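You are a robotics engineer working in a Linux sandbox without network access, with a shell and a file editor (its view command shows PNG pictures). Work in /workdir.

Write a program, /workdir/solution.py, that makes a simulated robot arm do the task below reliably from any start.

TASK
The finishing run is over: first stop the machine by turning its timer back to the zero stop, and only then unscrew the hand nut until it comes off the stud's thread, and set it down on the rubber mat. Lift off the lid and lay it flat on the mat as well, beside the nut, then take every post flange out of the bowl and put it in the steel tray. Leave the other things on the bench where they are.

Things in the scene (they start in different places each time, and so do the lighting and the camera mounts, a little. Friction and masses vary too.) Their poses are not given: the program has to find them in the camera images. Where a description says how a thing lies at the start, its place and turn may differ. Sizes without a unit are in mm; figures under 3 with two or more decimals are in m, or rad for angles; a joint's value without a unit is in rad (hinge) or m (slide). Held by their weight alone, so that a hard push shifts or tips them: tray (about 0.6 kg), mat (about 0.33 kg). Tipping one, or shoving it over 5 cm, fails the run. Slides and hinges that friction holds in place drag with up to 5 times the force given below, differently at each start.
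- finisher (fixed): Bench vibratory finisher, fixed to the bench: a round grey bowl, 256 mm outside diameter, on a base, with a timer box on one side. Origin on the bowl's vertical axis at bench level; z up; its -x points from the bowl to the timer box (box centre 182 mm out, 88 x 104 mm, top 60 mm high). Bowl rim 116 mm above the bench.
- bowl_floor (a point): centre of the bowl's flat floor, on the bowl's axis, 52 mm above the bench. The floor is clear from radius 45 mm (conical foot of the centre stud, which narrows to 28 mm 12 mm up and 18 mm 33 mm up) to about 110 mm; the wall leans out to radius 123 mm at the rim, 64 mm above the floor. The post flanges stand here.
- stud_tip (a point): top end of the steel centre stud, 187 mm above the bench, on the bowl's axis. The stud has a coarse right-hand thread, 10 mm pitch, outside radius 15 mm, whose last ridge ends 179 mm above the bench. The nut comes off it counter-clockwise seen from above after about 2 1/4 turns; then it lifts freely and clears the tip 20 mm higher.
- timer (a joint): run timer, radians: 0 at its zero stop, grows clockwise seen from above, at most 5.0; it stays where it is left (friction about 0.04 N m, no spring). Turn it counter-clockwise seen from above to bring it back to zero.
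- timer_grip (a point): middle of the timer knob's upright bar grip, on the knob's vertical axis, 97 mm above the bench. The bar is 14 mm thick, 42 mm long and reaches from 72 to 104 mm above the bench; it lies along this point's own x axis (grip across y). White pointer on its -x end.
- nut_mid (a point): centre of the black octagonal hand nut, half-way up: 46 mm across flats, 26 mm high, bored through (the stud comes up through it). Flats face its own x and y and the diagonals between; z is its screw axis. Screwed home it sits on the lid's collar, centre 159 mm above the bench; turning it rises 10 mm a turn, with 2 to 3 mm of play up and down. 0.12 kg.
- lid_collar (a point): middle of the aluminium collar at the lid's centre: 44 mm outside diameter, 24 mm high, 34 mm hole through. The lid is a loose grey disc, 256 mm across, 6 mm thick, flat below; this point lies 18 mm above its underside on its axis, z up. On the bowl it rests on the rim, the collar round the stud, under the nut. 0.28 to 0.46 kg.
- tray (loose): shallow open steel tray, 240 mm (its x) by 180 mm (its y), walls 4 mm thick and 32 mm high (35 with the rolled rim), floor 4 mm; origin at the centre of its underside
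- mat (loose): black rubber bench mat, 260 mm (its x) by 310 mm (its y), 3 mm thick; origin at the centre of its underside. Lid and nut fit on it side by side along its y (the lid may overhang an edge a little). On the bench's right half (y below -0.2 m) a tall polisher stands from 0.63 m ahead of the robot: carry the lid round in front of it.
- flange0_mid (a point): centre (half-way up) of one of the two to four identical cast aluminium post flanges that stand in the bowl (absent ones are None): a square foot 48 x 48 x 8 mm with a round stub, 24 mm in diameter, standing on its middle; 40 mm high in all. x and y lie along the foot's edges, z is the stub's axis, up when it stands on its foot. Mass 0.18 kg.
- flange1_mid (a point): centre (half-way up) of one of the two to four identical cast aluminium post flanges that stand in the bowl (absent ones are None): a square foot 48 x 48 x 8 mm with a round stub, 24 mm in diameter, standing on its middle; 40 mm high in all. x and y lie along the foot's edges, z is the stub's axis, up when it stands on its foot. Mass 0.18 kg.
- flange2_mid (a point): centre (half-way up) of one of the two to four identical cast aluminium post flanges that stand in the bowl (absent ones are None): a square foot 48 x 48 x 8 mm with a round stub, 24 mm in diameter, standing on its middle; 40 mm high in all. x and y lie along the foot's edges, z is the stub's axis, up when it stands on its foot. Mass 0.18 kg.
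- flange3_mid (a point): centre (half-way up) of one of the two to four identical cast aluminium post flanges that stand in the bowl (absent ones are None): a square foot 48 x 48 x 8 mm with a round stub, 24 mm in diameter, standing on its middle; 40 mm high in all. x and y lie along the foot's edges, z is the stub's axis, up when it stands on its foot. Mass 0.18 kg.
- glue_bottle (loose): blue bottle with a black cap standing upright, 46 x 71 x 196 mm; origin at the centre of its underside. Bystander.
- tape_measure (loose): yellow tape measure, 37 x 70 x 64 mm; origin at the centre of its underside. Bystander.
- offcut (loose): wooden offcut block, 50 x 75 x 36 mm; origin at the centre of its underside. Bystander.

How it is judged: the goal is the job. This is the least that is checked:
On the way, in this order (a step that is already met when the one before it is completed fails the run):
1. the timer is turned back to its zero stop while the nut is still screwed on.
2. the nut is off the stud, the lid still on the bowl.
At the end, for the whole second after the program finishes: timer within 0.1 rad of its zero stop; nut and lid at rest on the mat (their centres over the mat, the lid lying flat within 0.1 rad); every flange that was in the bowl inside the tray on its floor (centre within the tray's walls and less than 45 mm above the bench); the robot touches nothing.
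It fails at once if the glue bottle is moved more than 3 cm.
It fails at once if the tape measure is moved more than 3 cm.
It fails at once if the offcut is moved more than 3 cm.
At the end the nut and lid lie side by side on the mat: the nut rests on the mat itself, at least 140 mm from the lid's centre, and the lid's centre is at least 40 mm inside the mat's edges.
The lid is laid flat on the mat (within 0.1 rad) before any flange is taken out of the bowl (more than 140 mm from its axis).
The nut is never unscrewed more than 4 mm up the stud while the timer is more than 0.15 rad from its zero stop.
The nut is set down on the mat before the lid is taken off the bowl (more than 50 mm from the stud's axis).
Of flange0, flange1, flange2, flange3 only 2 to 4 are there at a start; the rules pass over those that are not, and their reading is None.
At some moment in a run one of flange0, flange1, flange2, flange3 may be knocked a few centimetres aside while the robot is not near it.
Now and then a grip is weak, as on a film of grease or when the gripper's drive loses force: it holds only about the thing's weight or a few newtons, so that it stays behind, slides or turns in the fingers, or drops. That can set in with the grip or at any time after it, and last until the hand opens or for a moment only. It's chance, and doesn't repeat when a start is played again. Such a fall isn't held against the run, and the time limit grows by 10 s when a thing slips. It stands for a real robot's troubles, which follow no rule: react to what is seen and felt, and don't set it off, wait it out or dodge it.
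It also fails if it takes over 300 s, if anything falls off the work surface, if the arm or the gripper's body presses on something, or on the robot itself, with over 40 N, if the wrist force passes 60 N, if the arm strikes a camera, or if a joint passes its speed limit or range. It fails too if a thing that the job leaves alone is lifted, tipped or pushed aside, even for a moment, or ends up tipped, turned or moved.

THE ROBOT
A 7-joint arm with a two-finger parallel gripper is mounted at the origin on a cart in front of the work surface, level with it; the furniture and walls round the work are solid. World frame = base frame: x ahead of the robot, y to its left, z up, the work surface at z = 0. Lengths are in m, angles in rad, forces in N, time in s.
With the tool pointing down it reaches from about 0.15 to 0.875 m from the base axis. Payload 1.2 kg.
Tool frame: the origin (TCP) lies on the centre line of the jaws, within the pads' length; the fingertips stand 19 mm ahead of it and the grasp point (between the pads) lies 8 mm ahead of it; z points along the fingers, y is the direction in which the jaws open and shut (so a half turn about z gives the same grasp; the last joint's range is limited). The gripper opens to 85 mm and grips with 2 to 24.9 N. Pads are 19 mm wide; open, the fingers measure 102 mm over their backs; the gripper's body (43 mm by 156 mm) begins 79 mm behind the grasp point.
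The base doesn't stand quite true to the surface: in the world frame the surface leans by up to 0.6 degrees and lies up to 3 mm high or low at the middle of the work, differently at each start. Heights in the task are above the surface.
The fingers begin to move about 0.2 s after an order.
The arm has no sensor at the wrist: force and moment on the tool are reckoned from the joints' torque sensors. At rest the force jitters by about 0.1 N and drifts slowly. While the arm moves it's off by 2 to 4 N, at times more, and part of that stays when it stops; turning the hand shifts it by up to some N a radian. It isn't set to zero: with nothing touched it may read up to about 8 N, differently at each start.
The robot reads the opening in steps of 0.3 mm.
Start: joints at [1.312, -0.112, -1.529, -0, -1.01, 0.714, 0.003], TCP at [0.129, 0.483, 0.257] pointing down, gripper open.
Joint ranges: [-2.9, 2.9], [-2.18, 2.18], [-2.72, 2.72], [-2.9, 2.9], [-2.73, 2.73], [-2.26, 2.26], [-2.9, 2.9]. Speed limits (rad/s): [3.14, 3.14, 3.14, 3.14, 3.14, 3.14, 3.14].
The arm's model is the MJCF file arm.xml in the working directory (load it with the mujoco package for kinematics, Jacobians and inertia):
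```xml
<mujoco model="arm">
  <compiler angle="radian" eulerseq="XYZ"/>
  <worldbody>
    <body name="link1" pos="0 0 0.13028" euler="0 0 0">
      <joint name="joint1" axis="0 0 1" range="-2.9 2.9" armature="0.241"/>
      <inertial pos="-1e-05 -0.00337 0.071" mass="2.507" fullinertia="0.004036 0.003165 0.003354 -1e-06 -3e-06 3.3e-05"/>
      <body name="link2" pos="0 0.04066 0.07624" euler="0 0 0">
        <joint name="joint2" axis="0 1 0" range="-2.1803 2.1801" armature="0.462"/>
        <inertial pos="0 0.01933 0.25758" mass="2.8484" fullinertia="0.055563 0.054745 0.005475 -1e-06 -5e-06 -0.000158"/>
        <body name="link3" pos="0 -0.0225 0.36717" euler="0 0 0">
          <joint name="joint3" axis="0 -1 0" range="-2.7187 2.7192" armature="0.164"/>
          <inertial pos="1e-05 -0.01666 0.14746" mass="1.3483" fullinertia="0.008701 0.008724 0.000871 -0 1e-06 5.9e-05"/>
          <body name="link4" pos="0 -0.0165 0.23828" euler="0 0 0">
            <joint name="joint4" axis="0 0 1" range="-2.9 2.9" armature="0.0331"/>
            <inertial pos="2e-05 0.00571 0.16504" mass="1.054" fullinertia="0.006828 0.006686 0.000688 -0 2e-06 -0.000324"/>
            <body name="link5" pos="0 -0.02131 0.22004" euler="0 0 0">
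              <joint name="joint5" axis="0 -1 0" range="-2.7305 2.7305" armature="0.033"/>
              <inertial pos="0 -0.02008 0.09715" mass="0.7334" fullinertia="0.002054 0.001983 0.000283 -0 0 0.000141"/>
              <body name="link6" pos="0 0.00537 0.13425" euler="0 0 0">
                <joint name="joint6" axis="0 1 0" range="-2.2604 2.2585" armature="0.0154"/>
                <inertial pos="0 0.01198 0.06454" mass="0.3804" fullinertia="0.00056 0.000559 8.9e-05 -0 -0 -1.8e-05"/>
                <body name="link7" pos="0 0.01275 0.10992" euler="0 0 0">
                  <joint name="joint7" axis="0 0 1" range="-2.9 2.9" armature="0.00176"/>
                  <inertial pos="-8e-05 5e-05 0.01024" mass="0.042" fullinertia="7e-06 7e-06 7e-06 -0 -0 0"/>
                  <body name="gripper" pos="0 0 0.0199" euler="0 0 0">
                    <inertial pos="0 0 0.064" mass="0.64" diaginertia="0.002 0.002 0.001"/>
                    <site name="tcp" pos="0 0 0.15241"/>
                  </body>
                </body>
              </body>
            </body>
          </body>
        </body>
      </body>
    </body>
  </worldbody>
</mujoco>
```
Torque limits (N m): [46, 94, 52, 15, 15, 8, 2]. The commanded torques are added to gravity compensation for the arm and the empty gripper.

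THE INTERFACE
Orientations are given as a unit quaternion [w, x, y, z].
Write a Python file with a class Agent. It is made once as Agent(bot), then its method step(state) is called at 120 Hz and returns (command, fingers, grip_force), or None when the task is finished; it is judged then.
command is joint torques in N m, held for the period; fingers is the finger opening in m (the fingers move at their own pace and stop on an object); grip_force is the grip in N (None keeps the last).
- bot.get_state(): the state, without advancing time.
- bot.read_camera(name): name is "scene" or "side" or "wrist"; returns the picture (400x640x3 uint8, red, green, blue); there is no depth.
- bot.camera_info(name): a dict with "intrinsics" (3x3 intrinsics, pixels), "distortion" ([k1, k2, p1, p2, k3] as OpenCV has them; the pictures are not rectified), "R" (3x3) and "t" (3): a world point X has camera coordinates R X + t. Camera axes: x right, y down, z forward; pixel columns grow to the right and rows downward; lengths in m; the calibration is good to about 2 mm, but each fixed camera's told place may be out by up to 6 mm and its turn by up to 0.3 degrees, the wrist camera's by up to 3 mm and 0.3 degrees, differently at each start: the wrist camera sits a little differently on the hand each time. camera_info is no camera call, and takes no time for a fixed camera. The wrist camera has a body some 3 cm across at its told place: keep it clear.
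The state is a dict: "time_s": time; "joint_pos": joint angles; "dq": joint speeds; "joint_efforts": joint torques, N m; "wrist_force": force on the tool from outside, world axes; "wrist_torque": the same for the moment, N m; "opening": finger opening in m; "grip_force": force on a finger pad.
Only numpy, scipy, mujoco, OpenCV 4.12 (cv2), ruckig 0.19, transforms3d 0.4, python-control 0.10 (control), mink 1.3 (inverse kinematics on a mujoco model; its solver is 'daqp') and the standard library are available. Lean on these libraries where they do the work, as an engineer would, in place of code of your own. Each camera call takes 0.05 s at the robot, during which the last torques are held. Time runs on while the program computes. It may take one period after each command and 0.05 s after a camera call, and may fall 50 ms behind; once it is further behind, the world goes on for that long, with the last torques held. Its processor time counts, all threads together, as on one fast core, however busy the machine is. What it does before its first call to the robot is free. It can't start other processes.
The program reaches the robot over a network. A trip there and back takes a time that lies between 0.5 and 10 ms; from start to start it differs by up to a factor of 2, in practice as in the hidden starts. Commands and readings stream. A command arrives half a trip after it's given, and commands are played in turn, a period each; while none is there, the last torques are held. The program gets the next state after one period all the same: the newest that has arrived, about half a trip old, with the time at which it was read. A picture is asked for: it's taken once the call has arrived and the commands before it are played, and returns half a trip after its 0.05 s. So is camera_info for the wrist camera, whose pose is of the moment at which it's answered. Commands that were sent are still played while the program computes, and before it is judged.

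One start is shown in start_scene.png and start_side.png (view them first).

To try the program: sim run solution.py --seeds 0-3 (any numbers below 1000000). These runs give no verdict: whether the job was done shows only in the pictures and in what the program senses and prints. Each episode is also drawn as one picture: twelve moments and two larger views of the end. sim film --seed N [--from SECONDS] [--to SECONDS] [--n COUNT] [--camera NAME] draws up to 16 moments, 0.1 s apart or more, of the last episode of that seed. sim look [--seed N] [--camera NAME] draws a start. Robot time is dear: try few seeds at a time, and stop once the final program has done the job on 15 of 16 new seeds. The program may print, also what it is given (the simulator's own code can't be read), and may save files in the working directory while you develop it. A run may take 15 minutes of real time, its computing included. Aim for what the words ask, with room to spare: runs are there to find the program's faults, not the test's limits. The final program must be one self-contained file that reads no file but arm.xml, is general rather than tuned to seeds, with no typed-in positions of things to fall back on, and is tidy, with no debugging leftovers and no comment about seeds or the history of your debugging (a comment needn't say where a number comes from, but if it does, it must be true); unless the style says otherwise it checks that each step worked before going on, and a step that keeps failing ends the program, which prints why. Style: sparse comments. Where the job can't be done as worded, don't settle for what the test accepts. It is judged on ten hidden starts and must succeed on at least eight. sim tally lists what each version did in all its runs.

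```bash
cd /workdir; ls -la; cat arm.xml | head -5; sim --help; nproc; python -V
```

View /workdir/start_scene.png

View /workdir/start_side.png

```text
total 752
drwxr-xr-x  3 agent agent   4096 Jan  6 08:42 .
drwxr-xr-x 23 root  root    4096 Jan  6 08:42 ..
-rw-r--r--  1 agent agent   2393 Jan  1  1970 arm.xml
drwxr-xr-x  2 agent agent   4096 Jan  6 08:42 pics
-rw-r--r--  1 agent agent 364463 Jan  1  1970 start_scene.png
-rw-r--r--  1 agent agent 386222 Jan  1  1970 start_side.png
<mujoco model="arm">
  <compiler angle="radian" eulerseq="XYZ"/>
  <worldbody>
    <body name="link1" pos="0 0 0.13028" euler="0 0 0">
      <joint name="joint1" axis="0 0 1" range="-2.9 2.9" armature="0.241"/>
usage: sim [-h] {run,look,film,tally} ...

positional arguments:
  {run,look,film,tally}

options:
  -h, --help            show this help message and exit
4
Python 3.13.15
```

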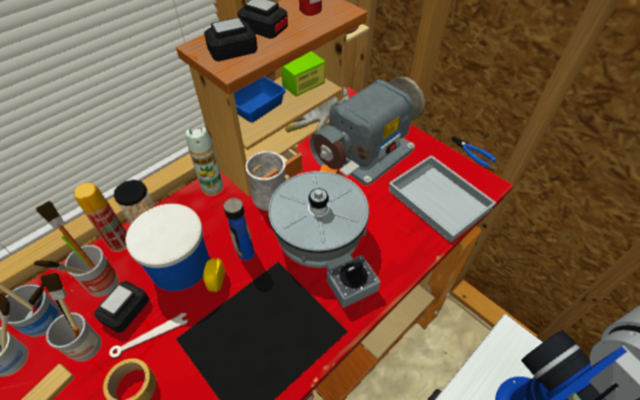

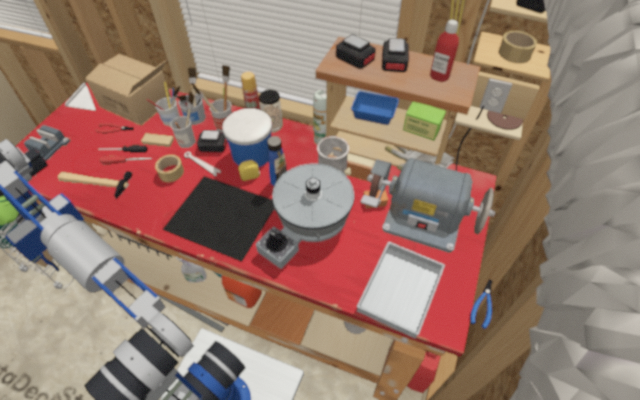

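```bash
cd /workdir; for c in run look film tally; do sim $c --help; done; ls pics; pip list 2>/dev/null | head -50
```

```bash
cd /workdir; for s in 1 2 3 4 5 6; do sim look --seed $s --camera scene; sim look --seed $s --camera side; done; sim look --seed 1 --camera wrist; ls pics
```

```text
usage: sim run [-h] [--seeds SEEDS] [--film] program

positional arguments:
  program

options:
  -h, --help     show this help message and exit
  --seeds SEEDS
  --film
usage: sim look [-h] [--seed SEED] [--camera CAMERA]

options:
  -h, --help       show this help message and exit
  --seed SEED
  --camera CAMERA
usage: sim film [-h] [--seed SEED] [--from START] [--to STOP] [--n N]
                [--camera CAMERA]

options:
  -h, --help       show this help message and exit
  --seed SEED
  --from START
  --to STOP
  --n N
  --camera CAMERA
usage: sim tally [-h] [program]

positional arguments:
  program

options:
  -h, --help  show this help message and exit
```

```text
picture: /workdir/pics/look_1.png
picture: /workdir/pics/look_2.png
picture: /workdir/pics/look_3.png
picture: /workdir/pics/look_4.png
picture: /workdir/pics/look_5.png
picture: /workdir/pics/look_6.png
picture: /workdir/pics/look_7.png
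picture: /workdir/pics/look_8.png
picture: /workdir/pics/look_9.png
picture: /workdir/pics/look_10.png
picture: /workdir/pics/look_11.png
picture: /workdir/pics/look_12.png
picture: /workdir/pics/look_13.png
look_1.png
look_10.png
look_11.png
look_12.png
look_13.png
look_2.png
look_3.png
look_4.png
look_5.png
look_6.png
look_7.png
look_8.png
look_9.png
```

```bash
cd /workdir; python -c "
import cv2,numpy as np
I=[cv2.imread(f'pics/look_{i}.png') for i in range(1,14)]
print(I[0].shape)
cv2.imwrite('a.png',np.vstack([np.hstack(I[i:i+2]) for i in (0,2,4)]))
cv2.imwrite('b.png',np.vstack([np.hstack(I[i:i+2]) for i in (6,8,10)]))
"
```

View /workdir/a.png

View /workdir/b.png

View /workdir/pics/look_13.png

```text
(400, 640, 3)
```

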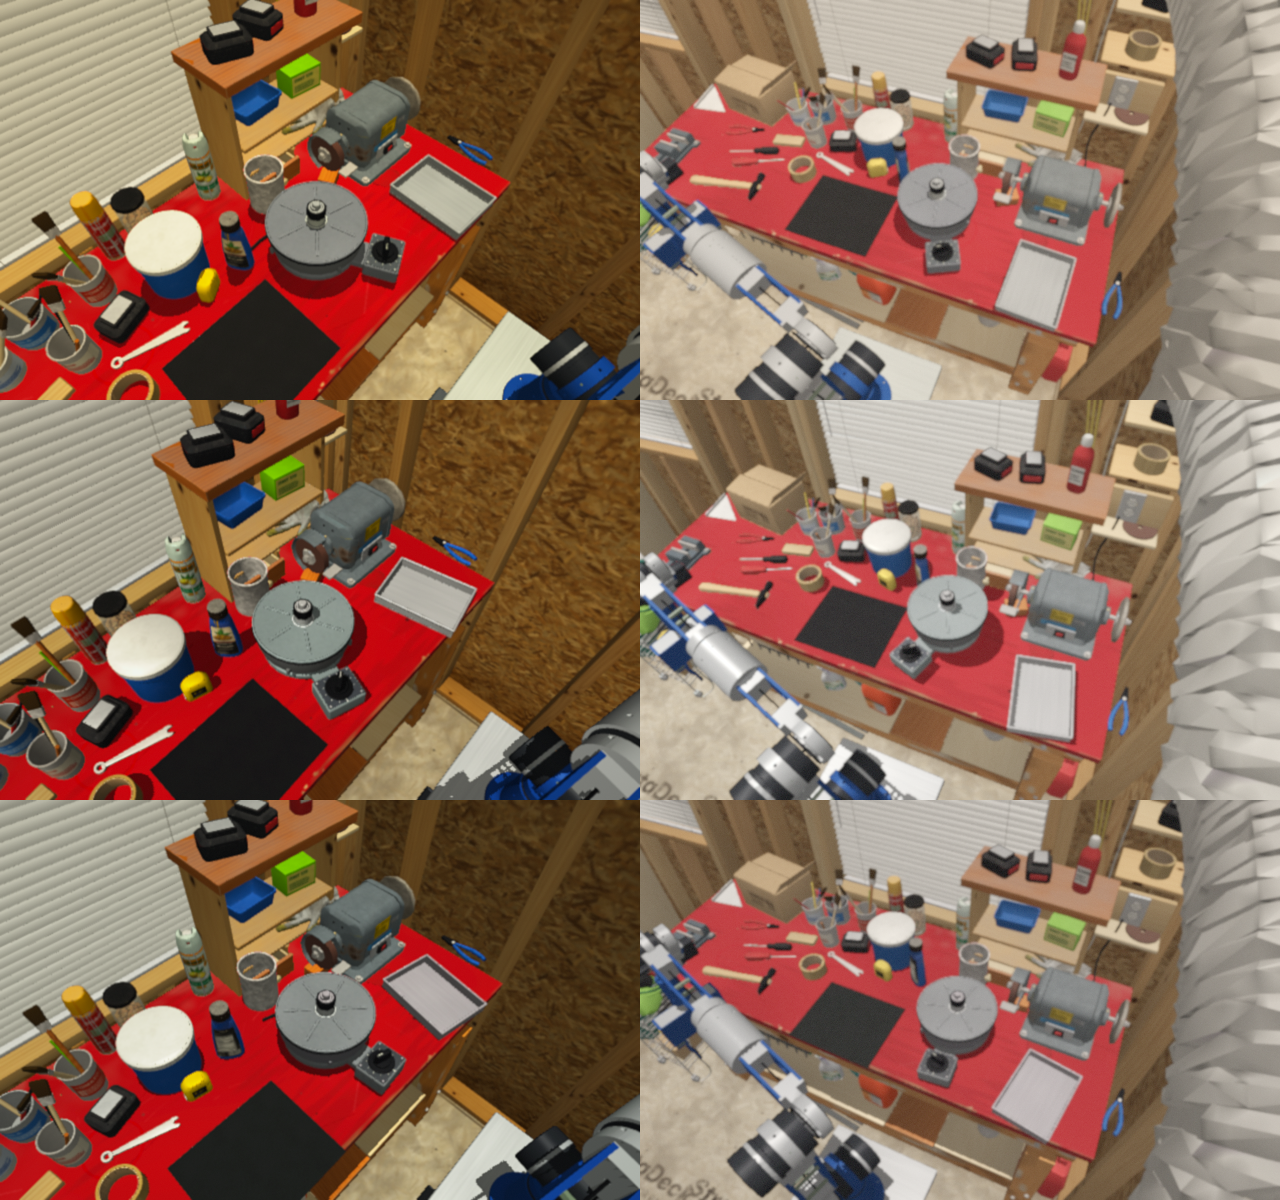

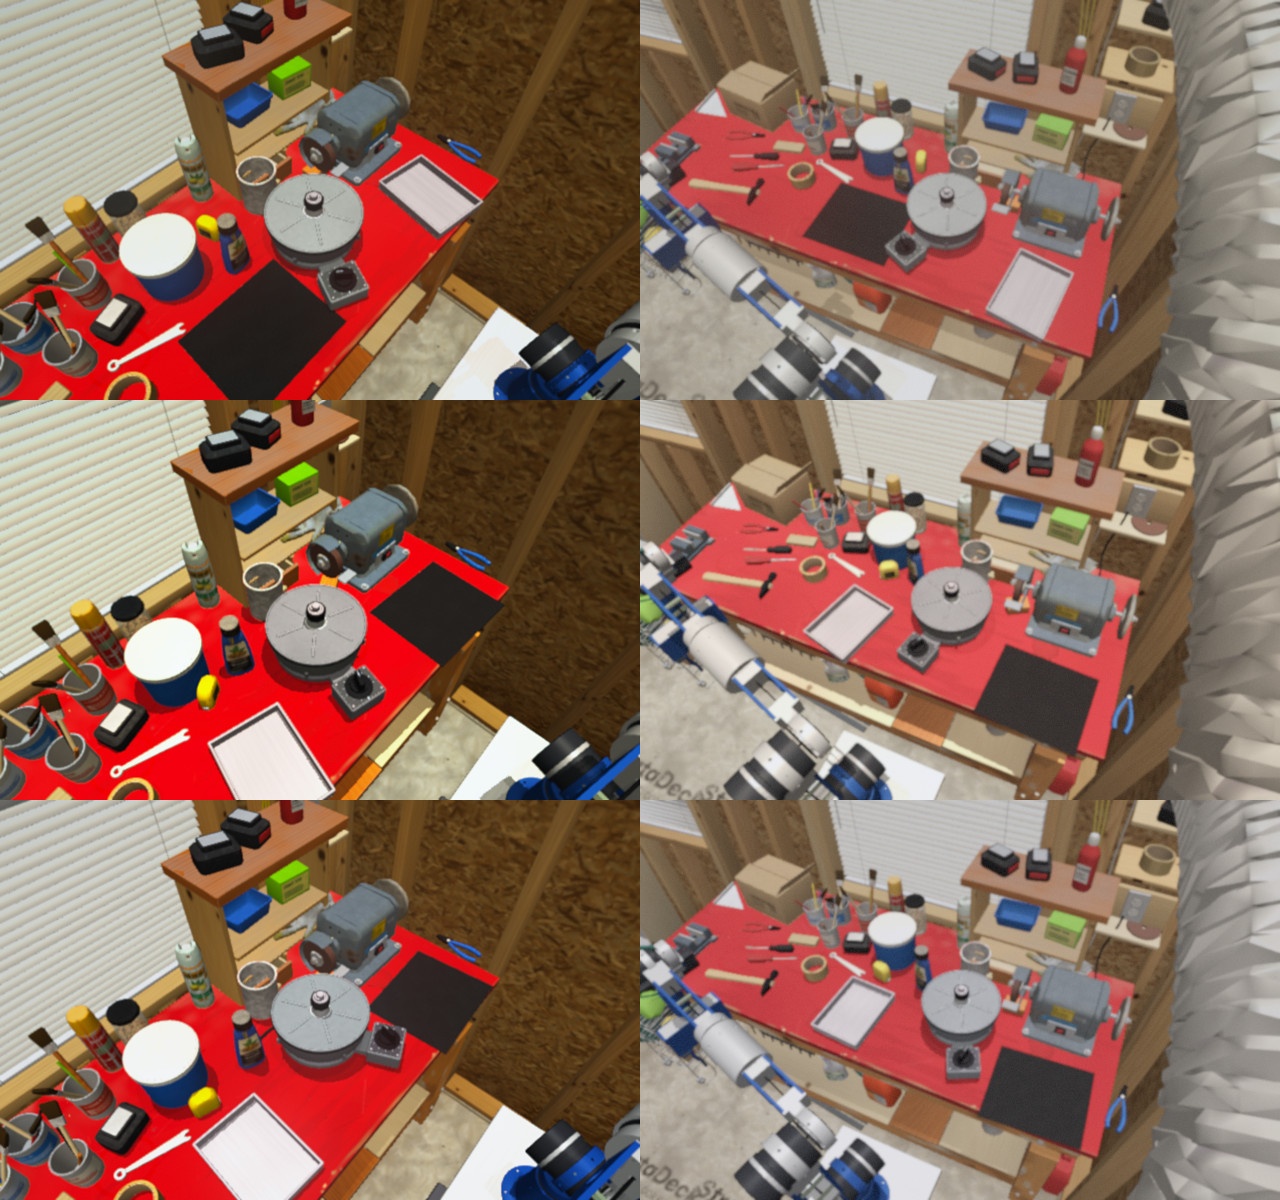

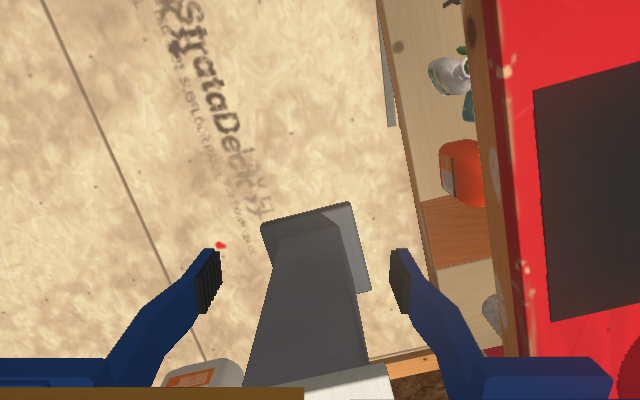

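```bash
cd /workdir; mkdir -p data; cat > probe.py <<'E'
import numpy as np, pickle, time, os, mujoco
np.set_printoptions(precision=4,suppress=True,linewidth=150)
class Agent:
    def __init__(s,bot):
        s.bot=bot; s.n=0
        d={}
        st=bot.get_state(); print(st)
        for c in ('scene','side','wrist'):
            d[c]=(bot.read_camera(c),bot.camera_info(c)); i=d[c][1]
            print(c,i, -np.array(i['R']).T@i['t'])
        m=mujoco.MjModel.from_xml_path('arm.xml'); D=mujoco.MjData(m); D.qpos[:]=st['joint_pos']; mujoco.mj_forward(m,D)
        R=D.site_xmat[0].reshape(3,3); p=D.site_xpos[0]
        print('tcp',p,R); print('cam in tool',R.T@(-np.array(i['R']).T@i['t']-p),R.T@np.array(i['R']).T)
        pickle.dump(d,open(f'data/p{len(os.listdir("data"))}.pkl','wb'))
    def step(s,st):
        s.n+=1
        if s.n<6 or s.n%30==0: print(st['time_s'],st['joint_pos'],st['dq'],st['joint_efforts'],st['wrist_force'],st['wrist_torque'])
        if s.n>60: return None
        return np.zeros(7),0.085,10
E
sim run probe.py --seeds 0; ls data
```

```text
seed 0: ran (1.95 s)
  peaks (forces smoothed over 0.04 s; joint_speed as a share of its limit): {'wrist_N': 0.73, 'joint_speed': 0.05}
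  printed:
    {'time_s': 0.0, 'joint_pos': array([ 1.313 , -0.1079, -1.5337,  0.0029, -1.0156,  0.7137,  0.0035]), 'dq': array([-0.0024, -0.001 , -0.002 , -0.0001,  0.0011,  0.0037,  0.0004]), 'joint_efforts': array([  0.5657, -15.4598,  16.6797,   0.0927,   0.1705,   1.1983,   0.1951]), 'wrist_force': array([ 2.4103,  3.0196, -4.9549]), 'wrist_torque': array([ 0.6453, -0.2135,  0.1818]), 'grip_force': 0.0, 'opening': 0.084688}
    scene {'intrinsics': array([[421.8556,   0.    , 316.6579],
           [  0.    , 421.8556, 206.9188],
           [  0.    ,   0.    ,   1.    ]]), 'distortion': array([0.0116, 0.    , 0.    , 0.    , 0.    ]), 'R': array([[-0.7588, -0.651 , -0.0202],
           [-0.5041,  0.6067, -0.6147],
           [ 0.4124, -0.4562, -0.7885]]), 't': array([0.4397, 0.3962, 0.9012])} [0.1617 0.457  0.963 ]
    side {'intrinsics': array([[420.4885,   0.    , 314.3073],
           [  0.    , 420.4885, 199.9439],
           [  0.    ,   0.    ,   1.    ]]), 'distortion': array([-0.0789,  0.    ,  0.    ,  0.    ,  0.    ]), 'R': array([[ 0.3396, -0.9404, -0.0206],
           [-0.7407, -0.2538, -0.622 ],
           [ 0.5796,  0.2265, -0.7828]]), 't': array([-0.2268,  0.528 ,  1.0702])} [-0.1522 -0.3217  1.1614]
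    wrist {'intrinsics': array([[332.0849,   0.    , 319.4496],
           [  0.    , 332.0849, 199.6166],
           [  0.    ,   0.    ,   1.    ]]), 'distortion': array([-0.0016,  0.    ,  0.    ,  0.    ,  0.    ]), 'R': array([[ 0.9662, -0.2577, -0.0025],
           [-0.2451, -0.9217,  0.3007],
           [-0.0798, -0.2899, -0.9537]]), 't': array([-0.004 ,  0.4339,  0.539 ])} [0.1532 0.5552 0.3835]
    tcp [0.127  0.4801 0.2529] [[-0.2579 -0.9662 -0.0062]
     [-0.9661  0.258  -0.0123]
     [ 0.0135  0.0028 -0.9999]]
    cam in tool [-0.0775 -0.0055 -0.1317] [[-0.0002  0.9577  0.2878]
     [-1.     -0.0001 -0.0003]
     [-0.0003 -0.2878  0.9577]]
    0.15 [ 1.313  -0.1078 -1.5339  0.0029 -1.0158  0.712   0.0035] [ 0.0013 -0.0002 -0.001   0.0024  0.0001  0.0018  0.0008] [  0.6442 -15.5904  16.9401   0.1574   0.3908   1.0728   0.1783] [ 2.3615  2.6275 -5.5469] [ 0.5779 -0.2074  0.1736]
    0.1583 [ 1.313  -0.1079 -1.5338  0.0029 -1.0157  0.7119  0.0035] [ 0.0025  0.0003 -0.0004 -0.0017  0.0007 -0.0002 -0.0007] [  0.5205 -15.575   17.0466   0.0367   0.5216   0.9732   0.1598] [ 1.9582  2.4797 -5.4781] [ 0.5481 -0.1466  0.1658]
    0.1667 [ 1.313  -0.1079 -1.5338  0.0029 -1.0156  0.7118  0.0035] [-0.0016  0.0012  0.0017  0.0007 -0.0026 -0.0013 -0.0005] [  0.5965 -15.4788  16.8847   0.123    0.4677   0.9703   0.1623] [ 2.2792  2.4591 -4.9339] [ 0.5383 -0.1802  0.1445]
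    0.175 [ 1.313  -0.1079 -1.5337  0.0029 -1.0156  0.7116  0.0035] [ 0.0008 -0.0005 -0.0008 -0.001  -0.001   0.0002  0.001 ] [  0.5323 -15.4943  16.8663   0.0582   0.4398   1.0087   0.1634] [ 2.1512  2.6686 -4.8449] [ 0.5847 -0.1699  0.1577]
    0.1833 [ 1.313  -0.1079 -1.5338  0.0029 -1.0156  0.7112  0.0035] [ 0.0011  0.0014 -0.0008  0.0012  0.0001  0.0003 -0.0005] [  0.446  -15.3315  16.6404   0.0135   0.3334   1.0577   0.1739] [ 2.1096  2.9012 -4.5136] [ 0.5873 -0.1828  0.1653]
    0.3917 [ 1.313  -0.1079 -1.5338  0.0029 -1.0157  0.7112  0.0035] [-0.0008 -0.0013  0.0001 -0.0014 -0.     -0.0013  0.0009] [  0.4583 -15.4424  17.2086  -0.0385   0.8532   0.6974   0.1092] [ 1.6381  1.634  -4.968 ] [ 0.4002 -0.0876  0.1127]
    0.6417 [ 1.313  -0.1078 -1.5339  0.0029 -1.0159  0.7113  0.0035] [ 0.001   0.0018  0.0011 -0.0017 -0.0014  0.0002  0.0001] [  0.6119 -15.7508  17.5029   0.0701   0.8625   0.7206   0.123 ] [ 1.8543  1.5601 -5.7007] [ 0.4085 -0.1033  0.1066]
seed 0 drawn, picture: /workdir/pics/film_1_0.png
1 run
p0.pkl
```

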